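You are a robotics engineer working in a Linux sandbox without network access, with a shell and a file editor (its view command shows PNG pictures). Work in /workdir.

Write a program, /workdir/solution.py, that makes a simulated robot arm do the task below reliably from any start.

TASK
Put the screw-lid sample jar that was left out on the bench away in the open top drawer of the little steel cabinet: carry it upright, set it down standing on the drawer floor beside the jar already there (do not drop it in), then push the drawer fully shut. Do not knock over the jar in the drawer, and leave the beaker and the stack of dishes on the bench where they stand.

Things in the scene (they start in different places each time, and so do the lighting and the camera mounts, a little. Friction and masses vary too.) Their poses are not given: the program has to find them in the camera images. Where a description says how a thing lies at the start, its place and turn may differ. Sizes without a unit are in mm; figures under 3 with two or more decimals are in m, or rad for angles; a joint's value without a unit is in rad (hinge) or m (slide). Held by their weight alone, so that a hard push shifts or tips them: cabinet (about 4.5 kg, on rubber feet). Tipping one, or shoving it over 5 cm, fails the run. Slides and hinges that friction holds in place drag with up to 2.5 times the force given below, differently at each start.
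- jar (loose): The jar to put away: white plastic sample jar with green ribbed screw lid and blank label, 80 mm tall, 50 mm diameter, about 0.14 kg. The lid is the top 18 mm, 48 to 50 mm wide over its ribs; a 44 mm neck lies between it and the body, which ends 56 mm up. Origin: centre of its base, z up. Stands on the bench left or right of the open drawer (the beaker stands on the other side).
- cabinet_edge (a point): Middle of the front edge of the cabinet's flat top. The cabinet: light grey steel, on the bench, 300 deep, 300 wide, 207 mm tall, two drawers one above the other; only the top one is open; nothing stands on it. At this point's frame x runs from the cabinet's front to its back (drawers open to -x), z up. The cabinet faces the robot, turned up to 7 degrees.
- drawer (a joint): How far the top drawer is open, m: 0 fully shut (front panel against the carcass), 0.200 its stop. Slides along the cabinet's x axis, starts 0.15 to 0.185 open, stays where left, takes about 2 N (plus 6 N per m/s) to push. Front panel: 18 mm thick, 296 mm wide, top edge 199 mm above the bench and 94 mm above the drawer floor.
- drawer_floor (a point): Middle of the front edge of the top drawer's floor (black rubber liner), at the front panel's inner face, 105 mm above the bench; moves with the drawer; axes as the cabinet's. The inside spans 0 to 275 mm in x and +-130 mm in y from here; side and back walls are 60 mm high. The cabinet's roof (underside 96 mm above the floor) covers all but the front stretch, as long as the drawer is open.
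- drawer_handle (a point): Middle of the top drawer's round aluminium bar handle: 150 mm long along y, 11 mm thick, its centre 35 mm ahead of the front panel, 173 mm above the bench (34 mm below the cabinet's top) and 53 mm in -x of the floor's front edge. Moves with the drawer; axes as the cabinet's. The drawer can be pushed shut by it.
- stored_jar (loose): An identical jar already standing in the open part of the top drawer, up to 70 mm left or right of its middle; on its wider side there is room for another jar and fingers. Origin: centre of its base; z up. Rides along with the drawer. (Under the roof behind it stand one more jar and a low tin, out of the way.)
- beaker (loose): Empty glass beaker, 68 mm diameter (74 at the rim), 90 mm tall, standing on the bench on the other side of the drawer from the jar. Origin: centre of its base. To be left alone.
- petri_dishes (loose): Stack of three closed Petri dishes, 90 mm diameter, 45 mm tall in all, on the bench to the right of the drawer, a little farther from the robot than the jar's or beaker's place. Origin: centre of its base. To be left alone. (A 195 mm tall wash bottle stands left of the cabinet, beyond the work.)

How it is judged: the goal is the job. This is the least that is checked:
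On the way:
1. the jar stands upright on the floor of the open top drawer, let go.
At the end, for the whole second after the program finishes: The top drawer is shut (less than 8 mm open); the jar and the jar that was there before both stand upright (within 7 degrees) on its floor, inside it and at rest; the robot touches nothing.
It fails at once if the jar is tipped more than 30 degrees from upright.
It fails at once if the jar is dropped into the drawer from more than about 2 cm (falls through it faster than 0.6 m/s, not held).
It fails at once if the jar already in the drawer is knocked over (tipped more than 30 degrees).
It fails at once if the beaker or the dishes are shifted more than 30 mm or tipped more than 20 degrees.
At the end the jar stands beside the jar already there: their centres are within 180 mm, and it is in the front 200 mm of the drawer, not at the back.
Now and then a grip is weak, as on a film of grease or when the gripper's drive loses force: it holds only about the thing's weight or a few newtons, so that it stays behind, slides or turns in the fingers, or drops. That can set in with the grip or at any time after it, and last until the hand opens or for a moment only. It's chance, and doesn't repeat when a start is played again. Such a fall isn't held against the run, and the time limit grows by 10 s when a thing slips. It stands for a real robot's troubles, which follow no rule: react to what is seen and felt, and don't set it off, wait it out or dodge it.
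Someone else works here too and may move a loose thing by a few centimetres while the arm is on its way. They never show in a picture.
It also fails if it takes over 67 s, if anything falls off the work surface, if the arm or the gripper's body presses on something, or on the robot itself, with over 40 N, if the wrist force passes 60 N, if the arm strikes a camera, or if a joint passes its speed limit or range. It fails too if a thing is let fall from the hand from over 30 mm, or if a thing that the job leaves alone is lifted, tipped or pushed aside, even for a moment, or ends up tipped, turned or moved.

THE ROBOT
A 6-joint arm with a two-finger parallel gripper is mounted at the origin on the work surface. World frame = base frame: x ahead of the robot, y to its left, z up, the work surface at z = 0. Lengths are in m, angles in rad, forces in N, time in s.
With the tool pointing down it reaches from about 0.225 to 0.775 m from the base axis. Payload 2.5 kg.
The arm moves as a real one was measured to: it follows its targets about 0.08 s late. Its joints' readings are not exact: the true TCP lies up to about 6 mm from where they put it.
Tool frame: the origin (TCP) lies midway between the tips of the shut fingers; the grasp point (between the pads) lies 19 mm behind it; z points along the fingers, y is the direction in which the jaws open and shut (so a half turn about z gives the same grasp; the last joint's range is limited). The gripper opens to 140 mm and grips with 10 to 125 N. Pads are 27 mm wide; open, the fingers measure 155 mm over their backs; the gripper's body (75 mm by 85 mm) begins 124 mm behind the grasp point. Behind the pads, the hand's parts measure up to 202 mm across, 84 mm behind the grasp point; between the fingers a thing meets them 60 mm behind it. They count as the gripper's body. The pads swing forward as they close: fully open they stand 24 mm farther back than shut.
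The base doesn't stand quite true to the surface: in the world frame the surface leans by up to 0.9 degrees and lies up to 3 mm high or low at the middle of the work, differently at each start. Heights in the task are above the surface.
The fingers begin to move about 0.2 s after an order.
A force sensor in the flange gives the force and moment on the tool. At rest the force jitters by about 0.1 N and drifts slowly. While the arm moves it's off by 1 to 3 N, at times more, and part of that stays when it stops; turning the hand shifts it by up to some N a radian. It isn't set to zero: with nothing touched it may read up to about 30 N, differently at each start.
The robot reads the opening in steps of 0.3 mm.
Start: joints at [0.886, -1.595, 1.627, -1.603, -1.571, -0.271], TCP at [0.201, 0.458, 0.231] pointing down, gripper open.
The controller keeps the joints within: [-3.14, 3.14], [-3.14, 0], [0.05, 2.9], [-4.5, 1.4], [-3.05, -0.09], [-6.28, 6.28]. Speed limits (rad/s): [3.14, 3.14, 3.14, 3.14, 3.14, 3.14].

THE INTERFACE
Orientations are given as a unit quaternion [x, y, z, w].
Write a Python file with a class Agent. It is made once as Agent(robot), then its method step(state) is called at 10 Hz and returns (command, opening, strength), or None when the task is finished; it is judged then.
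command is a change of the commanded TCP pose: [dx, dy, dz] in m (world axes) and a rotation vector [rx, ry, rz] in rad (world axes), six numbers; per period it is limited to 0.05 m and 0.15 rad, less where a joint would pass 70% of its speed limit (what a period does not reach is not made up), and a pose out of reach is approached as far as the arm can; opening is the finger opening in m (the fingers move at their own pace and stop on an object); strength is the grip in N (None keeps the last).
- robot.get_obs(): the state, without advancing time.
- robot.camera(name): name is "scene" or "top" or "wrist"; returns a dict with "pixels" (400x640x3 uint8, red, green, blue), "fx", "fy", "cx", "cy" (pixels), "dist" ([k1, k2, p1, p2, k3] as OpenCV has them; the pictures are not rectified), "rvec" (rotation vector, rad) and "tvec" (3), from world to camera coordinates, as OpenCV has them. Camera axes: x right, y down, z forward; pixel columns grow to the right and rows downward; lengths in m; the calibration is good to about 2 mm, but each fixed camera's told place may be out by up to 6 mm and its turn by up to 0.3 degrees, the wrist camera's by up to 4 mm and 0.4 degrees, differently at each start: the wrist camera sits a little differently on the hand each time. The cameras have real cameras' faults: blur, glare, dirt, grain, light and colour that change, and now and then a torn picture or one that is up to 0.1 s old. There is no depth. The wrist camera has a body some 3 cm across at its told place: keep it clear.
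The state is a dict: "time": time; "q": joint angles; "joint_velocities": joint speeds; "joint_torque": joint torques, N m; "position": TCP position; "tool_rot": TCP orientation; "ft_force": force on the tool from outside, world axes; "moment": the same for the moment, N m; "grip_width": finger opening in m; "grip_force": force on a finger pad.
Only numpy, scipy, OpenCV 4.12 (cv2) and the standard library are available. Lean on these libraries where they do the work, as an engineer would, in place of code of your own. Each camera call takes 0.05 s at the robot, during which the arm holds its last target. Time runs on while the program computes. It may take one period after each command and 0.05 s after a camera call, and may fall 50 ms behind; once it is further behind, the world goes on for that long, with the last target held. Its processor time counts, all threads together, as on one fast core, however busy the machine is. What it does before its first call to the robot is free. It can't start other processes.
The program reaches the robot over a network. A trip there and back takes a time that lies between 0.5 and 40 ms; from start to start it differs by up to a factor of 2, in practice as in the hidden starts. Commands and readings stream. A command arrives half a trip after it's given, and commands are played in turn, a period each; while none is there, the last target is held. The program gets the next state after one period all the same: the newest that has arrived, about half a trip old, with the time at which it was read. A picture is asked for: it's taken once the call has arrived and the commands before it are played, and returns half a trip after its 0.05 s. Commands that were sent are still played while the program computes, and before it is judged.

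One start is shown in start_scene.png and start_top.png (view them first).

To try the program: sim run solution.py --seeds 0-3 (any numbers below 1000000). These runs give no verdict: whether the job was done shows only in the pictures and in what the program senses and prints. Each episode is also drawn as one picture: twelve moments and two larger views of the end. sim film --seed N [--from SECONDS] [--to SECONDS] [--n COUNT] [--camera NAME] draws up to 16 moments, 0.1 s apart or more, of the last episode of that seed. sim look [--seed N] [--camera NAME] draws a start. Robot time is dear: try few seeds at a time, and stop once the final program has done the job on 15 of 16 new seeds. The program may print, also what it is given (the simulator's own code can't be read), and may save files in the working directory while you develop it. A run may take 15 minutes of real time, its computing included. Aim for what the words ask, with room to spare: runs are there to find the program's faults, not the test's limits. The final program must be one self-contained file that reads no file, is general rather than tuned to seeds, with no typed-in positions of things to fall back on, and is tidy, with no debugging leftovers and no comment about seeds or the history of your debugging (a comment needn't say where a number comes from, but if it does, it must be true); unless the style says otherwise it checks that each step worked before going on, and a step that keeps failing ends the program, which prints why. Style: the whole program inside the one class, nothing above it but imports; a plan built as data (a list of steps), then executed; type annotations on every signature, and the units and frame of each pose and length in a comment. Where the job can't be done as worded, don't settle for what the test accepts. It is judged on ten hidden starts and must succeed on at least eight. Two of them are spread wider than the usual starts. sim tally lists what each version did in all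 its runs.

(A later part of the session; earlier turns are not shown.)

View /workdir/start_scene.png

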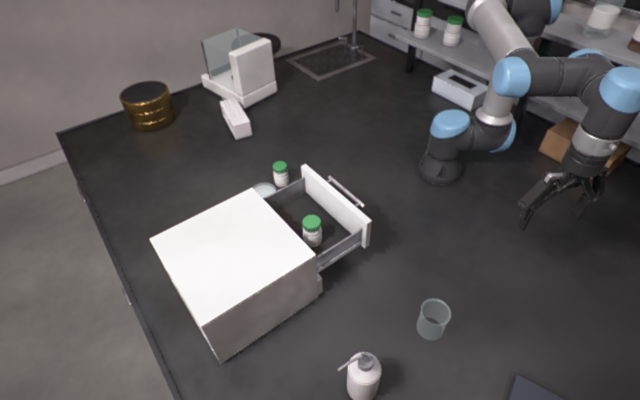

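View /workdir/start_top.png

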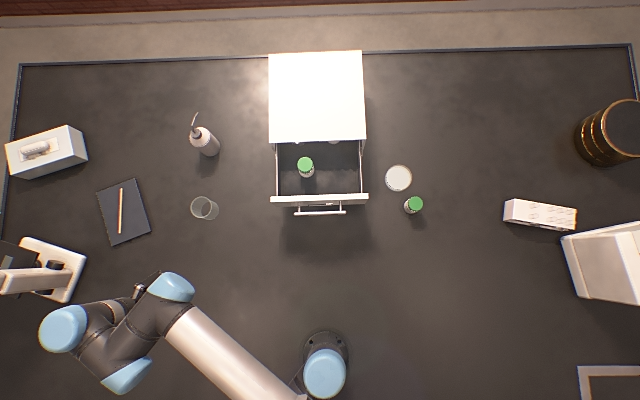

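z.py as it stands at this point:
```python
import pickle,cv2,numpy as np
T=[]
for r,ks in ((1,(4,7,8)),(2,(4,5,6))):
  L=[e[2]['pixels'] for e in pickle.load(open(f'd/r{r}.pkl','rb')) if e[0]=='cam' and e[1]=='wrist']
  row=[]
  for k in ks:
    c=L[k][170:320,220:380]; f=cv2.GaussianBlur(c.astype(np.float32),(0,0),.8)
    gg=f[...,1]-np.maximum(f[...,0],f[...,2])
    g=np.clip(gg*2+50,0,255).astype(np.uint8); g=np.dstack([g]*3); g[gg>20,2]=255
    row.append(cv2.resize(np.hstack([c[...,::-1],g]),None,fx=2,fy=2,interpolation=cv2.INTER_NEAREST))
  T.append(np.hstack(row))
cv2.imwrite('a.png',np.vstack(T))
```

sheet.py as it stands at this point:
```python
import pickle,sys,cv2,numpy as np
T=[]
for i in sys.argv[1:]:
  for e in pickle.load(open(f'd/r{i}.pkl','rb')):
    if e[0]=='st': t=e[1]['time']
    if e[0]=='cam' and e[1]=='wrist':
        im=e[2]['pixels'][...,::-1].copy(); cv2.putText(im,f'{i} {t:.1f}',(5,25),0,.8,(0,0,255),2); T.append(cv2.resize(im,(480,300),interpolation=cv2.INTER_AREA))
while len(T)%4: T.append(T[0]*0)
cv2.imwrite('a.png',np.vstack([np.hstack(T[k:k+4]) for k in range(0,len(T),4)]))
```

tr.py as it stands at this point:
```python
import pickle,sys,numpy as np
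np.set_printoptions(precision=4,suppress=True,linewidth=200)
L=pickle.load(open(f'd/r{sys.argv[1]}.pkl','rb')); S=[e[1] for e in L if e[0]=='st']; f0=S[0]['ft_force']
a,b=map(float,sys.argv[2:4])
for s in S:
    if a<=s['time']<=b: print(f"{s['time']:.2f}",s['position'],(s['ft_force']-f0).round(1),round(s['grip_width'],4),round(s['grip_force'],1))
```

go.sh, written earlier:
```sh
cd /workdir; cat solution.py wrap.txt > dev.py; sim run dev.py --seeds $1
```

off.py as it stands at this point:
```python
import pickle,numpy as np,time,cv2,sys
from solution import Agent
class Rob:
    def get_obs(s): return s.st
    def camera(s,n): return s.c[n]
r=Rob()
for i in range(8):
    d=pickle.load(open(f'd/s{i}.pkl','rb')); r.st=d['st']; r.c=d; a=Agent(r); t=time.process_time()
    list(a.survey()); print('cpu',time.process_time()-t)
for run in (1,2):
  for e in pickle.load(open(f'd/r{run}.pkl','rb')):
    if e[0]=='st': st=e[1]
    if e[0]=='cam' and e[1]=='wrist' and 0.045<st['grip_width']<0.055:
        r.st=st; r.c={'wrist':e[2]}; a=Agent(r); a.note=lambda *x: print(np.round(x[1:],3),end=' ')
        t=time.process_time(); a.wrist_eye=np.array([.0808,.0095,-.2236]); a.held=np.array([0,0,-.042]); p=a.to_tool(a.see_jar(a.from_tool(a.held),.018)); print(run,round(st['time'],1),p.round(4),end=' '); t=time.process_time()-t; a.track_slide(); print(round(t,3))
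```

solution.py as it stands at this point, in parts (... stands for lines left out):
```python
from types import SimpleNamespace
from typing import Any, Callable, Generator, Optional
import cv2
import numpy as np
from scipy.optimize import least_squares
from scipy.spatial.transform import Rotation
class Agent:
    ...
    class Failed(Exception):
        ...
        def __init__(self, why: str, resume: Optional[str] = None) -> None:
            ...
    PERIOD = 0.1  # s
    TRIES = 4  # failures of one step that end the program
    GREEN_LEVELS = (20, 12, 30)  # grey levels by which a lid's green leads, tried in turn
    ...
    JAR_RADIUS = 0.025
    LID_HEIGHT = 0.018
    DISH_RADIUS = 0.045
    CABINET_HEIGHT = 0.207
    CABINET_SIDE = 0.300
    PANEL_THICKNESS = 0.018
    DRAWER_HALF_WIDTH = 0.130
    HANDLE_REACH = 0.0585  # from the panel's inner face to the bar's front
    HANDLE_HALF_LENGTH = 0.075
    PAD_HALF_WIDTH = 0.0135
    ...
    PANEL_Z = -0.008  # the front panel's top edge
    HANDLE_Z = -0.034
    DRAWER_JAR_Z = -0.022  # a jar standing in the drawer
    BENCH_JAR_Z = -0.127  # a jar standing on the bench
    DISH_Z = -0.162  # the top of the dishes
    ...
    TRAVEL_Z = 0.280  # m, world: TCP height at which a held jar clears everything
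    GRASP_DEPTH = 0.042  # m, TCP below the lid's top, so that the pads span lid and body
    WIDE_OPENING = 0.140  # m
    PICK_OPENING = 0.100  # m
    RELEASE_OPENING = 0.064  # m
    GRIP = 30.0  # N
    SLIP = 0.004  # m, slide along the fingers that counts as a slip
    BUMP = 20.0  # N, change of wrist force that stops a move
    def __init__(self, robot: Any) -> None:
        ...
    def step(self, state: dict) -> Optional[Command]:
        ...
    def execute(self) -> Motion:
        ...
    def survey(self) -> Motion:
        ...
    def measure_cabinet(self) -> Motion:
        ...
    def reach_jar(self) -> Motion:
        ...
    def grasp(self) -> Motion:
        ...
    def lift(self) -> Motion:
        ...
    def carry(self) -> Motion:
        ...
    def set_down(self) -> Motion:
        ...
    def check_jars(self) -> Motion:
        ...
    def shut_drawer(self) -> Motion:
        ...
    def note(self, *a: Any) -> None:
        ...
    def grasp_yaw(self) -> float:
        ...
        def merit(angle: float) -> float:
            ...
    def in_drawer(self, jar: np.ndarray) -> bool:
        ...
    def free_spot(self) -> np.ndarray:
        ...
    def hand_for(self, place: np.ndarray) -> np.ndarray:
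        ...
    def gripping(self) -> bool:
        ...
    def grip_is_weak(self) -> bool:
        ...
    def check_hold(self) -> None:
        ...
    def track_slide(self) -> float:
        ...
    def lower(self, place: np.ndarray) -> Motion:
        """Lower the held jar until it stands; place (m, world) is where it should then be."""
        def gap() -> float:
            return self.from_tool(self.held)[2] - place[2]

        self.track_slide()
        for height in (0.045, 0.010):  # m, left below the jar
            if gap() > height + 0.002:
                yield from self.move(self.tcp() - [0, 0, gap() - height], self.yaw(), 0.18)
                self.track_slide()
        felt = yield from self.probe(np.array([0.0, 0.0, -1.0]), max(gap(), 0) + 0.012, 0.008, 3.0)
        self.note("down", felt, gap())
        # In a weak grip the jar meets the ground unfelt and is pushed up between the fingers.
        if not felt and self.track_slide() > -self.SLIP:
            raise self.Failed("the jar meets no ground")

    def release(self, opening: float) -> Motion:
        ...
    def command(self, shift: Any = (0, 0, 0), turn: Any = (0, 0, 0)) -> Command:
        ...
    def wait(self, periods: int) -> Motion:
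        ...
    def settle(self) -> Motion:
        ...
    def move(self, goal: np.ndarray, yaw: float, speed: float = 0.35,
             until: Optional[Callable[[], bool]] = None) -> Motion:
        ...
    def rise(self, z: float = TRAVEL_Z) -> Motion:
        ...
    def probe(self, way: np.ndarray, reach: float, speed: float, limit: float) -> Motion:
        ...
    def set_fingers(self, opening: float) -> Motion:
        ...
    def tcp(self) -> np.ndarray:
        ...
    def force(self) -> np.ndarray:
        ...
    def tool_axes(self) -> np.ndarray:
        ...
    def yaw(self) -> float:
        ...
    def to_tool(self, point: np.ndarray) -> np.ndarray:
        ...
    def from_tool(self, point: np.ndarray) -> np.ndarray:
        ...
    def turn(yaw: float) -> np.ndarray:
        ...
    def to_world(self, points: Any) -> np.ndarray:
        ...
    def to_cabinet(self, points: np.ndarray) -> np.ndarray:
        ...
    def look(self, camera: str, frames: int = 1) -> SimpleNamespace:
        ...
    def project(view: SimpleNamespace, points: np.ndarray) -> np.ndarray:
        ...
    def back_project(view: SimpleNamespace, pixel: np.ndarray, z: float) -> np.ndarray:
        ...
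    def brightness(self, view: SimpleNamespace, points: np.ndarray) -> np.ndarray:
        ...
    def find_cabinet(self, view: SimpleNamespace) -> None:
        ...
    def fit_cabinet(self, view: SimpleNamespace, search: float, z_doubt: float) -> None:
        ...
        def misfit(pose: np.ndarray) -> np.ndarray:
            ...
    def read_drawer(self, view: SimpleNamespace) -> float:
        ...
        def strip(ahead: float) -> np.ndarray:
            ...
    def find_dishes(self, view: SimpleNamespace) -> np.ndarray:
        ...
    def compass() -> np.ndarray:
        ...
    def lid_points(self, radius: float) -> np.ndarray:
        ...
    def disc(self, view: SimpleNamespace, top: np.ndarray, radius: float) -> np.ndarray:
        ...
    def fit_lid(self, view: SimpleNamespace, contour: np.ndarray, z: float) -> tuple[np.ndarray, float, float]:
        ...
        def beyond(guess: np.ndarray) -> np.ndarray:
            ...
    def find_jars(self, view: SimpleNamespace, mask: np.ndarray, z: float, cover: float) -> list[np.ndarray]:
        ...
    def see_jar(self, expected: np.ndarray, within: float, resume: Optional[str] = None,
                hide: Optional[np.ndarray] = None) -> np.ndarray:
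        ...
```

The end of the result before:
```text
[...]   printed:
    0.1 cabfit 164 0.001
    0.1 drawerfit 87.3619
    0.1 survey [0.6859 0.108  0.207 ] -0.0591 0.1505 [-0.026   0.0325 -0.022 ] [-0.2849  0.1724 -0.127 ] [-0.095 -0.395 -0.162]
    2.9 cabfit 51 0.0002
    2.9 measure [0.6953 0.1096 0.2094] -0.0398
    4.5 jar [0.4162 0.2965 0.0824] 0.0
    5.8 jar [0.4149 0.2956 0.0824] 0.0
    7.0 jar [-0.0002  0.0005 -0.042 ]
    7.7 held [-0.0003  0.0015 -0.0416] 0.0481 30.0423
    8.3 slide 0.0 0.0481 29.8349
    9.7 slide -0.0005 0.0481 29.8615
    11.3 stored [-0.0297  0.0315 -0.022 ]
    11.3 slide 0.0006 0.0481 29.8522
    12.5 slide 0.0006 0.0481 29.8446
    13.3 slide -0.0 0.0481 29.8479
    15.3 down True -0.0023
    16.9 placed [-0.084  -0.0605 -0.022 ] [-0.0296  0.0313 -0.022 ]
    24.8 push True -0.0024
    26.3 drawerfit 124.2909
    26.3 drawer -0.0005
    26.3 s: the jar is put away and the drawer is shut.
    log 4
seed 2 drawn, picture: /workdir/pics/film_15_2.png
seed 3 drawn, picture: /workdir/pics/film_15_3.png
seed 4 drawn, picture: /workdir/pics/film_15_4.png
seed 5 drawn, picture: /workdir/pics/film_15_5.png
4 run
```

```bash
cd /workdir; sed -i 's/for height in (0.045, 0.010)/for height in (0.045, 0.014)/; s/max(gap(), 0) + 0.012/max(gap(), 0) + 0.014/' solution.py; sh go.sh 6-13 > o.txt; grep -v "   lid\|cabfit\|drawerfit\| jar \[\|drawn" o.txt; grep "   lid" o.txt | awk '{print $3,$4}' | sort -n | awk 'NR<8 || $2<0.7 || $1>1.1'
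```

```text
seed 6: ran (31.52 s)
  peaks (forces smoothed over 0.04 s; joint_speed as a share of its limit): {'wrist_N': 10.4, 'joint_speed': 0.25}
  printed:
    0.1 survey [ 0.6743 -0.0319  0.207 ] -0.0285 0.183 [-0.0966  0.0303 -0.022 ] [-0.1583  0.3565 -0.127 ] [-0.025 -0.25  -0.162]
    3.3 measure [ 0.6812 -0.0304  0.2128] -0.0131
    8.5 held [-0.0045  0.0001 -0.0416] 0.0481 30.2305
    9.1 slide -0.0013 0.0481 29.8968
    10.4 slide 0.0015 0.0481 29.9207
    12.7 stored [-0.1014  0.0303 -0.022 ]
    12.7 slide 0.0082 0.0481 29.9162
    13.7 slide -0.0006 0.0481 29.905
    14.4 slide -0.001 0.0481 29.9127
    17.9 down True -0.0093
    19.4 placed [-0.114  -0.0626 -0.022 ] [-0.1012  0.0302 -0.022 ]
    28.4 push True 0.0006
    30.0 drawer 0.0
    30.0 s: the jar is put away and the drawer is shut.
    log 8
seed 7: ran (28.64 s)
  peaks (forces smoothed over 0.04 s; joint_speed as a share of its limit): {'wrist_N': 13.63, 'joint_speed': 0.28}
  printed:
    0.1 survey [0.6929 0.1307 0.2072] -0.0623 0.162 [-0.0714 -0.0687 -0.022 ] [-0.3005  0.1929 -0.127 ] [-0.06  -0.425 -0.162]
    2.9 measure [0.6959 0.1353 0.2158] -0.0484
    7.7 held [ 0.0002 -0.0008 -0.0416] 0.0481 30.1622
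    8.3 slide -0.0001 0.0481 29.8083
    9.7 slide 0.0005 0.0481 29.8295
    11.1 stored [-0.0692 -0.0681 -0.022 ]
    11.1 slide 0.0006 0.0481 29.8217
    12.3 slide 0.0005 0.0481 29.8163
    13.0 slide 0.0003 0.0481 29.8195
    15.2 down True 0.0001
    16.8 placed [-0.0972  0.044  -0.022 ] [-0.069  -0.0681 -0.022 ]
    25.5 push True 0.0016
    27.1 drawer -0.001
    27.1 s: the jar is put away and the drawer is shut.
    log 7
seed 8: ran (31.12 s)
  peaks (forces smoothed over 0.04 s; joint_speed as a share of its limit): {'wrist_N': 15.16, 'joint_speed': 0.26}; upsets: ['jar was moved 16 mm at 5.9 s']
  printed:
    0.1 survey [0.6927 0.0843 0.207 ] 0.0667 0.1785 [-0.0413 -0.0711 -0.022 ] [-0.1801 -0.3909 -0.127 ] [-0.04  -0.25  -0.162]
    3.0 measure [0.696  0.0896 0.2091] 0.0794
    8.9 held [-0.0004 -0.0016 -0.0417] 0.0481 30.373
    9.4 slide -0.0001 0.0481 30.0264
    10.8 slide 0.0004 0.0481 30.0351
    13.1 stored [-0.0424 -0.0711 -0.022 ]
    13.1 slide 0.0023 0.0481 30.0155
    14.2 slide 0.0032 0.0473 35.4509
    14.9 slide -0.0002 0.0473 35.4525
    17.3 down True -0.0005
    18.8 placed [-0.1126  0.0413 -0.022 ] [-0.0422 -0.071  -0.022 ]
    28.0 push True 0.0018
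    29.6 drawer -0.0005
    29.6 s: the jar is put away and the drawer is shut.
    log 9
seed 9: ran (31.5 s)
  peaks (forces smoothed over 0.04 s; joint_speed as a share of its limit): {'wrist_N': 11.79, 'joint_speed': 0.26}; upsets: ['jar was moved 22 mm at 6.4 s']
  printed:
    0.1 survey [ 0.6547 -0.1072  0.207 ] 0.0636 0.1725 [-0.0969 -0.0555 -0.022 ] [-0.3086 -0.2994 -0.127 ] [-0.22  -0.54  -0.162]
    3.6 measure [ 0.6553 -0.1117  0.2093] 0.0835
    9.5 held [-0.0009  0.0005 -0.0417] 0.0481 30.2857
    10.0 slide 0.0001 0.0481 29.924
    11.4 slide -0.0 0.0481 29.9355
    13.7 stored [-0.1006 -0.0544 -0.022 ]
    13.7 slide 0.0006 0.0481 29.9233
    14.8 slide -0.0004 0.0481 29.916
    15.5 slide -0.0006 0.0481 29.9227
    18.2 down True -0.0037
    19.9 placed [-0.1049  0.0485 -0.022 ] [-0.0999 -0.0541 -0.022 ]
    28.4 push True -0.0011
    30.0 drawer 0.0
    30.0 s: the jar is put away and the drawer is shut.
    log 10
seed 10: ran (33.64 s)
  peaks (forces smoothed over 0.04 s; joint_speed as a share of its limit): {'wrist_N': 13.35, 'joint_speed': 0.25}
  printed:
    0.1 survey [ 0.6688 -0.1027  0.207 ] -0.0888 0.165 [-0.0727 -0.0464 -0.022 ] [-0.2412  0.5628 -0.127 ] [-0.02  -0.225 -0.162]
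    3.6 measure [ 0.6742 -0.0976  0.2074] -0.0666
    9.9 held [-0.0024 -0.0029 -0.0416] 0.0484 30.3696
    10.5 slide 0.0002 0.0484 30.0364
    11.9 slide 0.0009 0.0484 30.0463
    14.6 stored [-0.0759 -0.0465 -0.022 ]
    14.6 slide 0.004 0.0484 30.0296
    15.7 slide -0.0003 0.0484 30.0227
    16.4 slide -0.0004 0.0484 30.0281
    19.7 down True -0.0078
    21.3 placed [-0.0959  0.055  -0.022 ] [-0.0757 -0.0464 -0.022 ]
    30.5 push True 0.0023
    32.1 drawer 0.0
    32.1 s: the jar is put away and the drawer is shut.
    log 13
seed 11: ran (2.62 s)
  peaks (forces smoothed over 0.04 s; joint_speed as a share of its limit): {'wrist_N': 0.03, 'joint_speed': 0.0}
  printed:
    0.1 s: 'survey' failed: the cabinet's outline is not seen
    0.4 s: 'survey' failed: the cabinet's outline is not seen
    0.8 s: 'survey' failed: the cabinet's outline is not seen
    1.1 s: 'survey' failed: the cabinet's outline is not seen
    Giving up: 'survey' keeps failing.
    log 11
seed 12: ran (28.81 s)
  peaks (forces smoothed over 0.04 s; joint_speed as a share of its limit): {'wrist_N': 12.36, 'joint_speed': 0.24}
  printed:
    0.1 survey [0.6532 0.0174 0.207 ] -0.0793 0.163 [-0.0894  0.0121 -0.022 ] [-0.1095  0.2966 -0.127 ] [-0.01  -0.29  -0.162]
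    3.1 measure [0.6573 0.0175 0.2151] -0.064
    8.0 held [ 0.0005 -0.0002 -0.0416] 0.0475 30.0225
    8.6 slide -0.0001 0.0475 29.8256
    10.0 slide 0.0003 0.0475 29.8401
    12.0 stored [-0.09    0.0097 -0.022 ]
    12.0 slide 0.0004 0.0475 29.8385
    13.1 slide 0.0005 0.0475 29.8363
    13.8 slide 0.0003 0.0475 29.8377
    15.8 down True 0.0027
    17.3 placed [-0.0988 -0.07   -0.022 ] [-0.0899  0.0098 -0.022 ]
    25.6 push True -0.0007
    27.2 drawer -0.0005
    27.2 s: the jar is put away and the drawer is shut.
    log 12
seed 13: ran (31.43 s)
  peaks (forces smoothed over 0.04 s; joint_speed as a share of its limit): {'wrist_N': 14.36, 'joint_speed': 0.25}; upsets: ['jar was moved 32 mm at 6.4 s']
  printed:
    0.1 survey [ 0.7039 -0.0437  0.207 ] -0.0594 0.1525 [-0.0668 -0.0323 -0.022 ] [-0.2711 -0.4394 -0.127 ] [-0.07  -0.265 -0.162]
    3.4 measure [ 0.705  -0.0485  0.2102] -0.0423
    9.8 held [-0.0005  0.0018 -0.0417] 0.0478 30.1027
    10.4 slide -0.0001 0.0478 29.8679
    11.7 slide 0.0001 0.0478 29.8719
    14.6 stored [-0.0686 -0.0315 -0.022 ]
    14.6 slide 0.0004 0.0478 29.8674
    15.7 slide 0.0037 0.0473 35.5431
    16.4 slide 0.0 0.0473 35.5444
    18.6 down True 0.0009
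    20.1 placed [-0.0867  0.0603 -0.022 ] [-0.0689 -0.0314 -0.022 ]
    28.3 push True -0.0008
    29.9 drawer 0.0
    29.9 s: the jar is put away and the drawer is shut.
    log 14
8 run
0.3305 0.7778
0.8259 1.0
0.8373 1.0
0.8387 1.0
0.8455 1.0
0.8747 1.0
0.8968 1.0
1.006 0.5556
1.0255 0.6111
1.0345 0.6667
1.0433 0.6667
1.0435 0.6111
1.0468 0.6111
1.1831 0.1667
1.2437 0.0556
1.4153 0.0556
1.4765 0.1111
1.492 0.1667
1.961 0.1111
30.8078 0.0556
```

```bash
cd /workdir; cat > z.py <<'E'
import pickle,cv2,numpy as np
def L(r,n): return [e[2]['pixels'][...,::-1] for e in pickle.load(open(f'd/r{r}.pkl','rb')) if e[0]=='cam' and e[1]==n]
cv2.imwrite('b.png',np.vstack([np.hstack([L(11,'top')[0],L(11,'top')[-1]]),np.hstack([L(13,'top')[0],L(8,'top')[0]])]))
E
python3 z.py; python3 sheet.py 8; python3 tr.py 9 13.0 14.3; python3 tr.py 14 14.6 15.8; grep -A45 "^seed 6" o.txt | grep -A2 -B2 slide
```

View /workdir/b.png

View /workdir/a.png

```text
13.09 [0.58   0.1209 0.28  ] [-1.1  4.2 -2. ] 0.0481 30.0
13.32 [0.5801 0.1208 0.2794] [-1.2  4.8 -0.8] 0.0473 35.4
13.43 [0.5802 0.1208 0.2753] [-2.   4.7  0.2] 0.0473 35.4
13.53 [0.5803 0.1208 0.2657] [-0.4  2.5  0. ] 0.0473 35.5
13.62 [0.5802 0.1208 0.2515] [-1.2  4.7  1.2] 0.0473 35.5
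13.72 [0.5802 0.1208 0.235 ] [-3.3  4.4 -2. ] 0.0473 35.5
13.82 [0.58   0.1208 0.2187] [-0.7  5.  -1.1] 0.0473 35.5
13.93 [0.5799 0.1208 0.2051] [-1.8  5.5 -1.3] 0.0473 35.5
14.03 [0.5798 0.1208 0.1962] [-1.4  5.4 -1.2] 0.0473 35.5
14.12 [0.5799 0.1208 0.1929] [-2.   4.7 -1.4] 0.0473 35.5
14.22 [0.58   0.1208 0.1926] [-1.6  4.3 -1.5] 0.0473 35.5
14.60 [0.6207 0.0183 0.2799] [ 3.2  2.2 -2.5] 0.0478 29.9
14.84 [0.6208 0.0182 0.2794] [ 2.3  1.6 -0.8] 0.0478 29.8
14.94 [0.6209 0.0182 0.2753] [2.  2.  0.2] 0.0473 35.7
15.04 [0.621  0.0182 0.2655] [ 2.5  2.5 -0.3] 0.0473 35.5
15.14 [0.621  0.0182 0.2512] [ 3.   3.  -0.4] 0.0473 35.5
15.24 [0.6209 0.0182 0.2345] [2.3 2.8 0.4] 0.0473 35.5
15.34 [0.6208 0.0182 0.2179] [ 2.2  2.2 -0.3] 0.0473 35.5
15.44 [0.6206 0.0183 0.2042] [ 2.   2.8 -1.7] 0.0473 35.5
15.54 [0.6205 0.0183 0.1952] [ 1.8  1.7 -2.3] 0.0473 35.5
15.64 [0.6206 0.0183 0.1918] [ 2.2  1.7 -2. ] 0.0473 35.5
15.74 [0.6207 0.0183 0.1915] [ 2.4  2.2 -1.3] 0.0473 35.5
    8.5 held [-0.0045  0.0001 -0.0416] 0.0481 30.2305
    9.1     lid 1.0435 0.6111
    9.1 slide -0.0013 0.0481 29.8968
    10.4     lid 1.006 0.5556
    10.4 slide 0.0015 0.0481 29.9207
    12.7     lid 0.9717 1.0
    12.7 stored [-0.1014  0.0303 -0.022 ]
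    12.7     lid 0.9805 0.8333
    12.7 slide 0.0082 0.0481 29.9162
    13.7     lid 1.0269 0.8333
    13.7 slide -0.0006 0.0481 29.905
    14.4     lid 1.0291 0.8889
    14.4 slide -0.001 0.0481 29.9127
    17.9 down True -0.0093
    19.4     lid 0.9716 1.0
```

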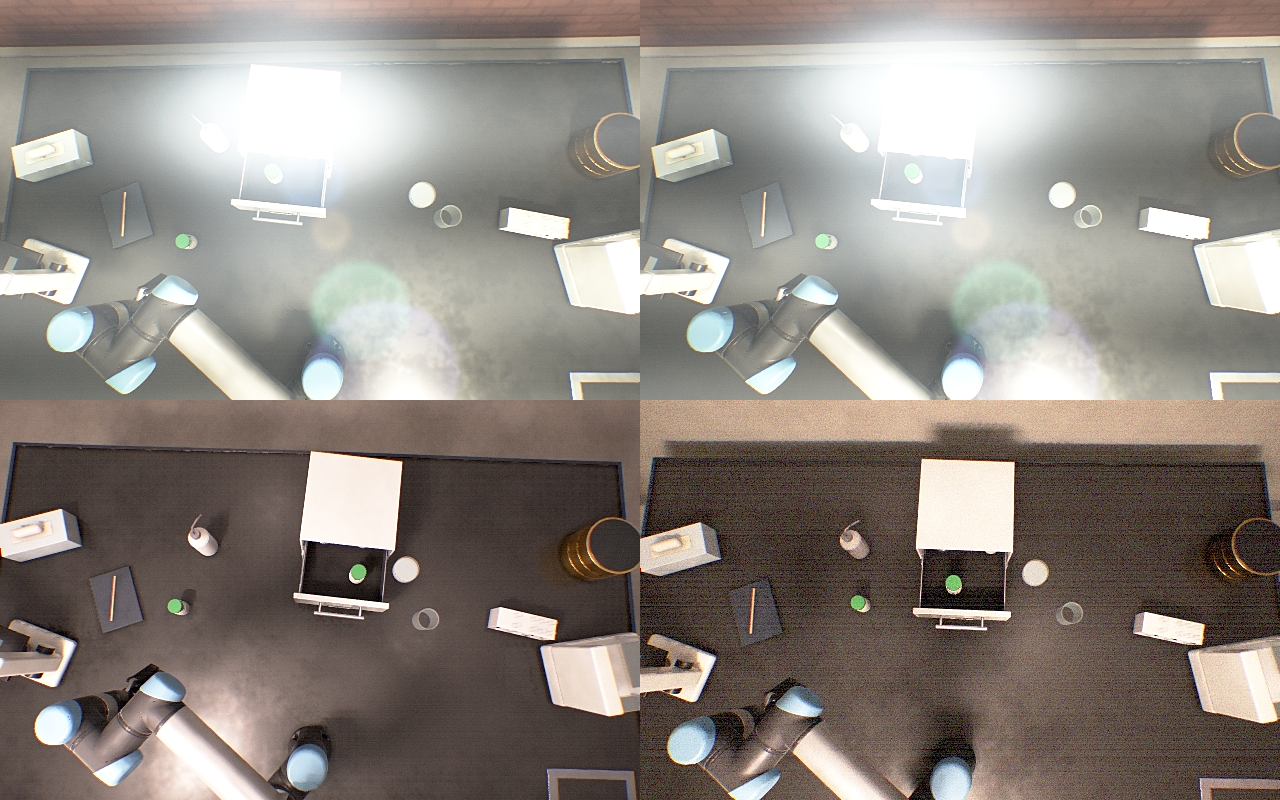

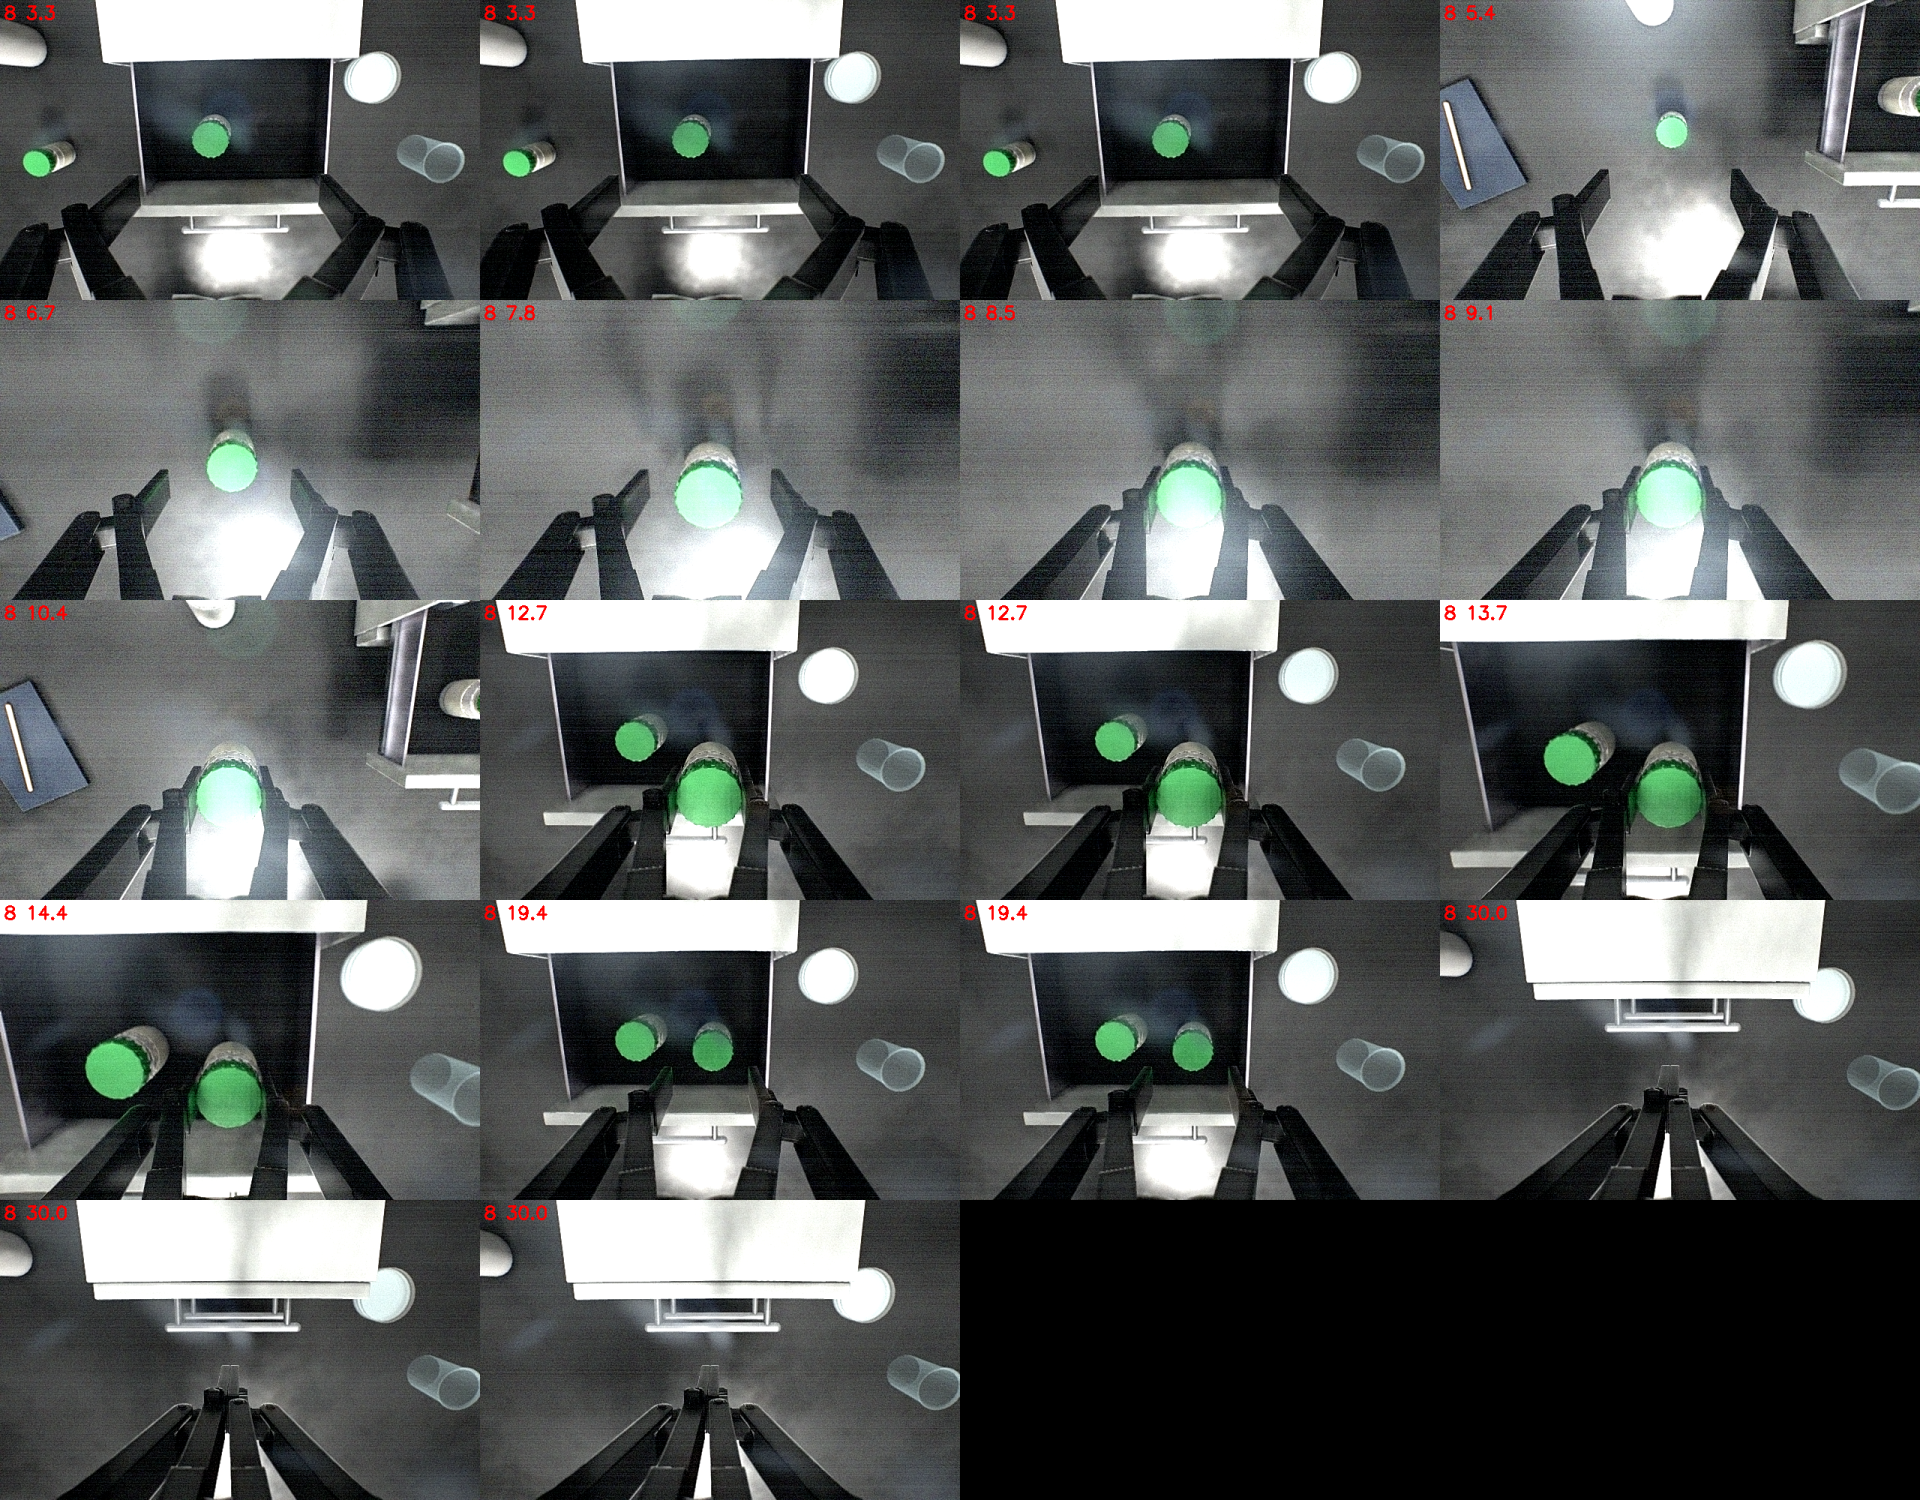

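```bash
cd /workdir; cat > z.py <<'E'
import pickle,cv2,numpy as np,sys
from solution import Agent
class Rob:
    def get_obs(s): return s.st
    def camera(s,n): return s.c[n]
r=Rob(); T=[]
for run in map(int,sys.argv[1:]):
  row=[]
  for e in pickle.load(open(f'd/r{run}.pkl','rb')):
    if e[0]=='st': st=e[1]
    if e[0]=='cam' and e[1]=='wrist' and 0.045<st['grip_width']<0.055:
        r.st=st; r.c={'wrist':e[2]}; a=Agent(r); a.note=lambda *x:0
        P=a.see_jar(a.from_tool(np.array([0,0,-.042])),.018); p=a.to_tool(P); v=a.look('wrist')
        s=e[2]; im=cv2.undistort(s['pixels'],np.array([[s['fx'],0,s['cx']],[0,s['fy'],s['cy']],[0,0,1]]),s['dist'])[...,::-1]
        im=cv2.resize(im[170:320,235:370],None,fx=2,fy=2,interpolation=cv2.INTER_NEAREST)
        m=cv2.resize((v.green>20).astype(np.uint8)[170:320,235:370],None,fx=2,fy=2,interpolation=cv2.INTER_NEAREST)
        cv2.drawContours(im,cv2.findContours(m,0,1)[0],-1,(255,0,255),1)
        for q in a.project(v,P+a.lid_points(.025)): cv2.circle(im,tuple(((q-[235,170])*2).round().astype(int)),1,(0,0,255),-1)
        cv2.putText(im,f'{run} {st["time"]:.1f} {p[0]*1e3:.1f} {p[1]*1e3:.1f}',(3,18),0,.6,(0,255,255),2); row.append(im)
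  while len(row)<7: row.append(row[0]*0)
  T.append(np.hstack(row[:7]))
cv2.imwrite('a.png',np.vstack(T))
E
python3 z.py 8 13 9 14
```

View /workdir/a.png

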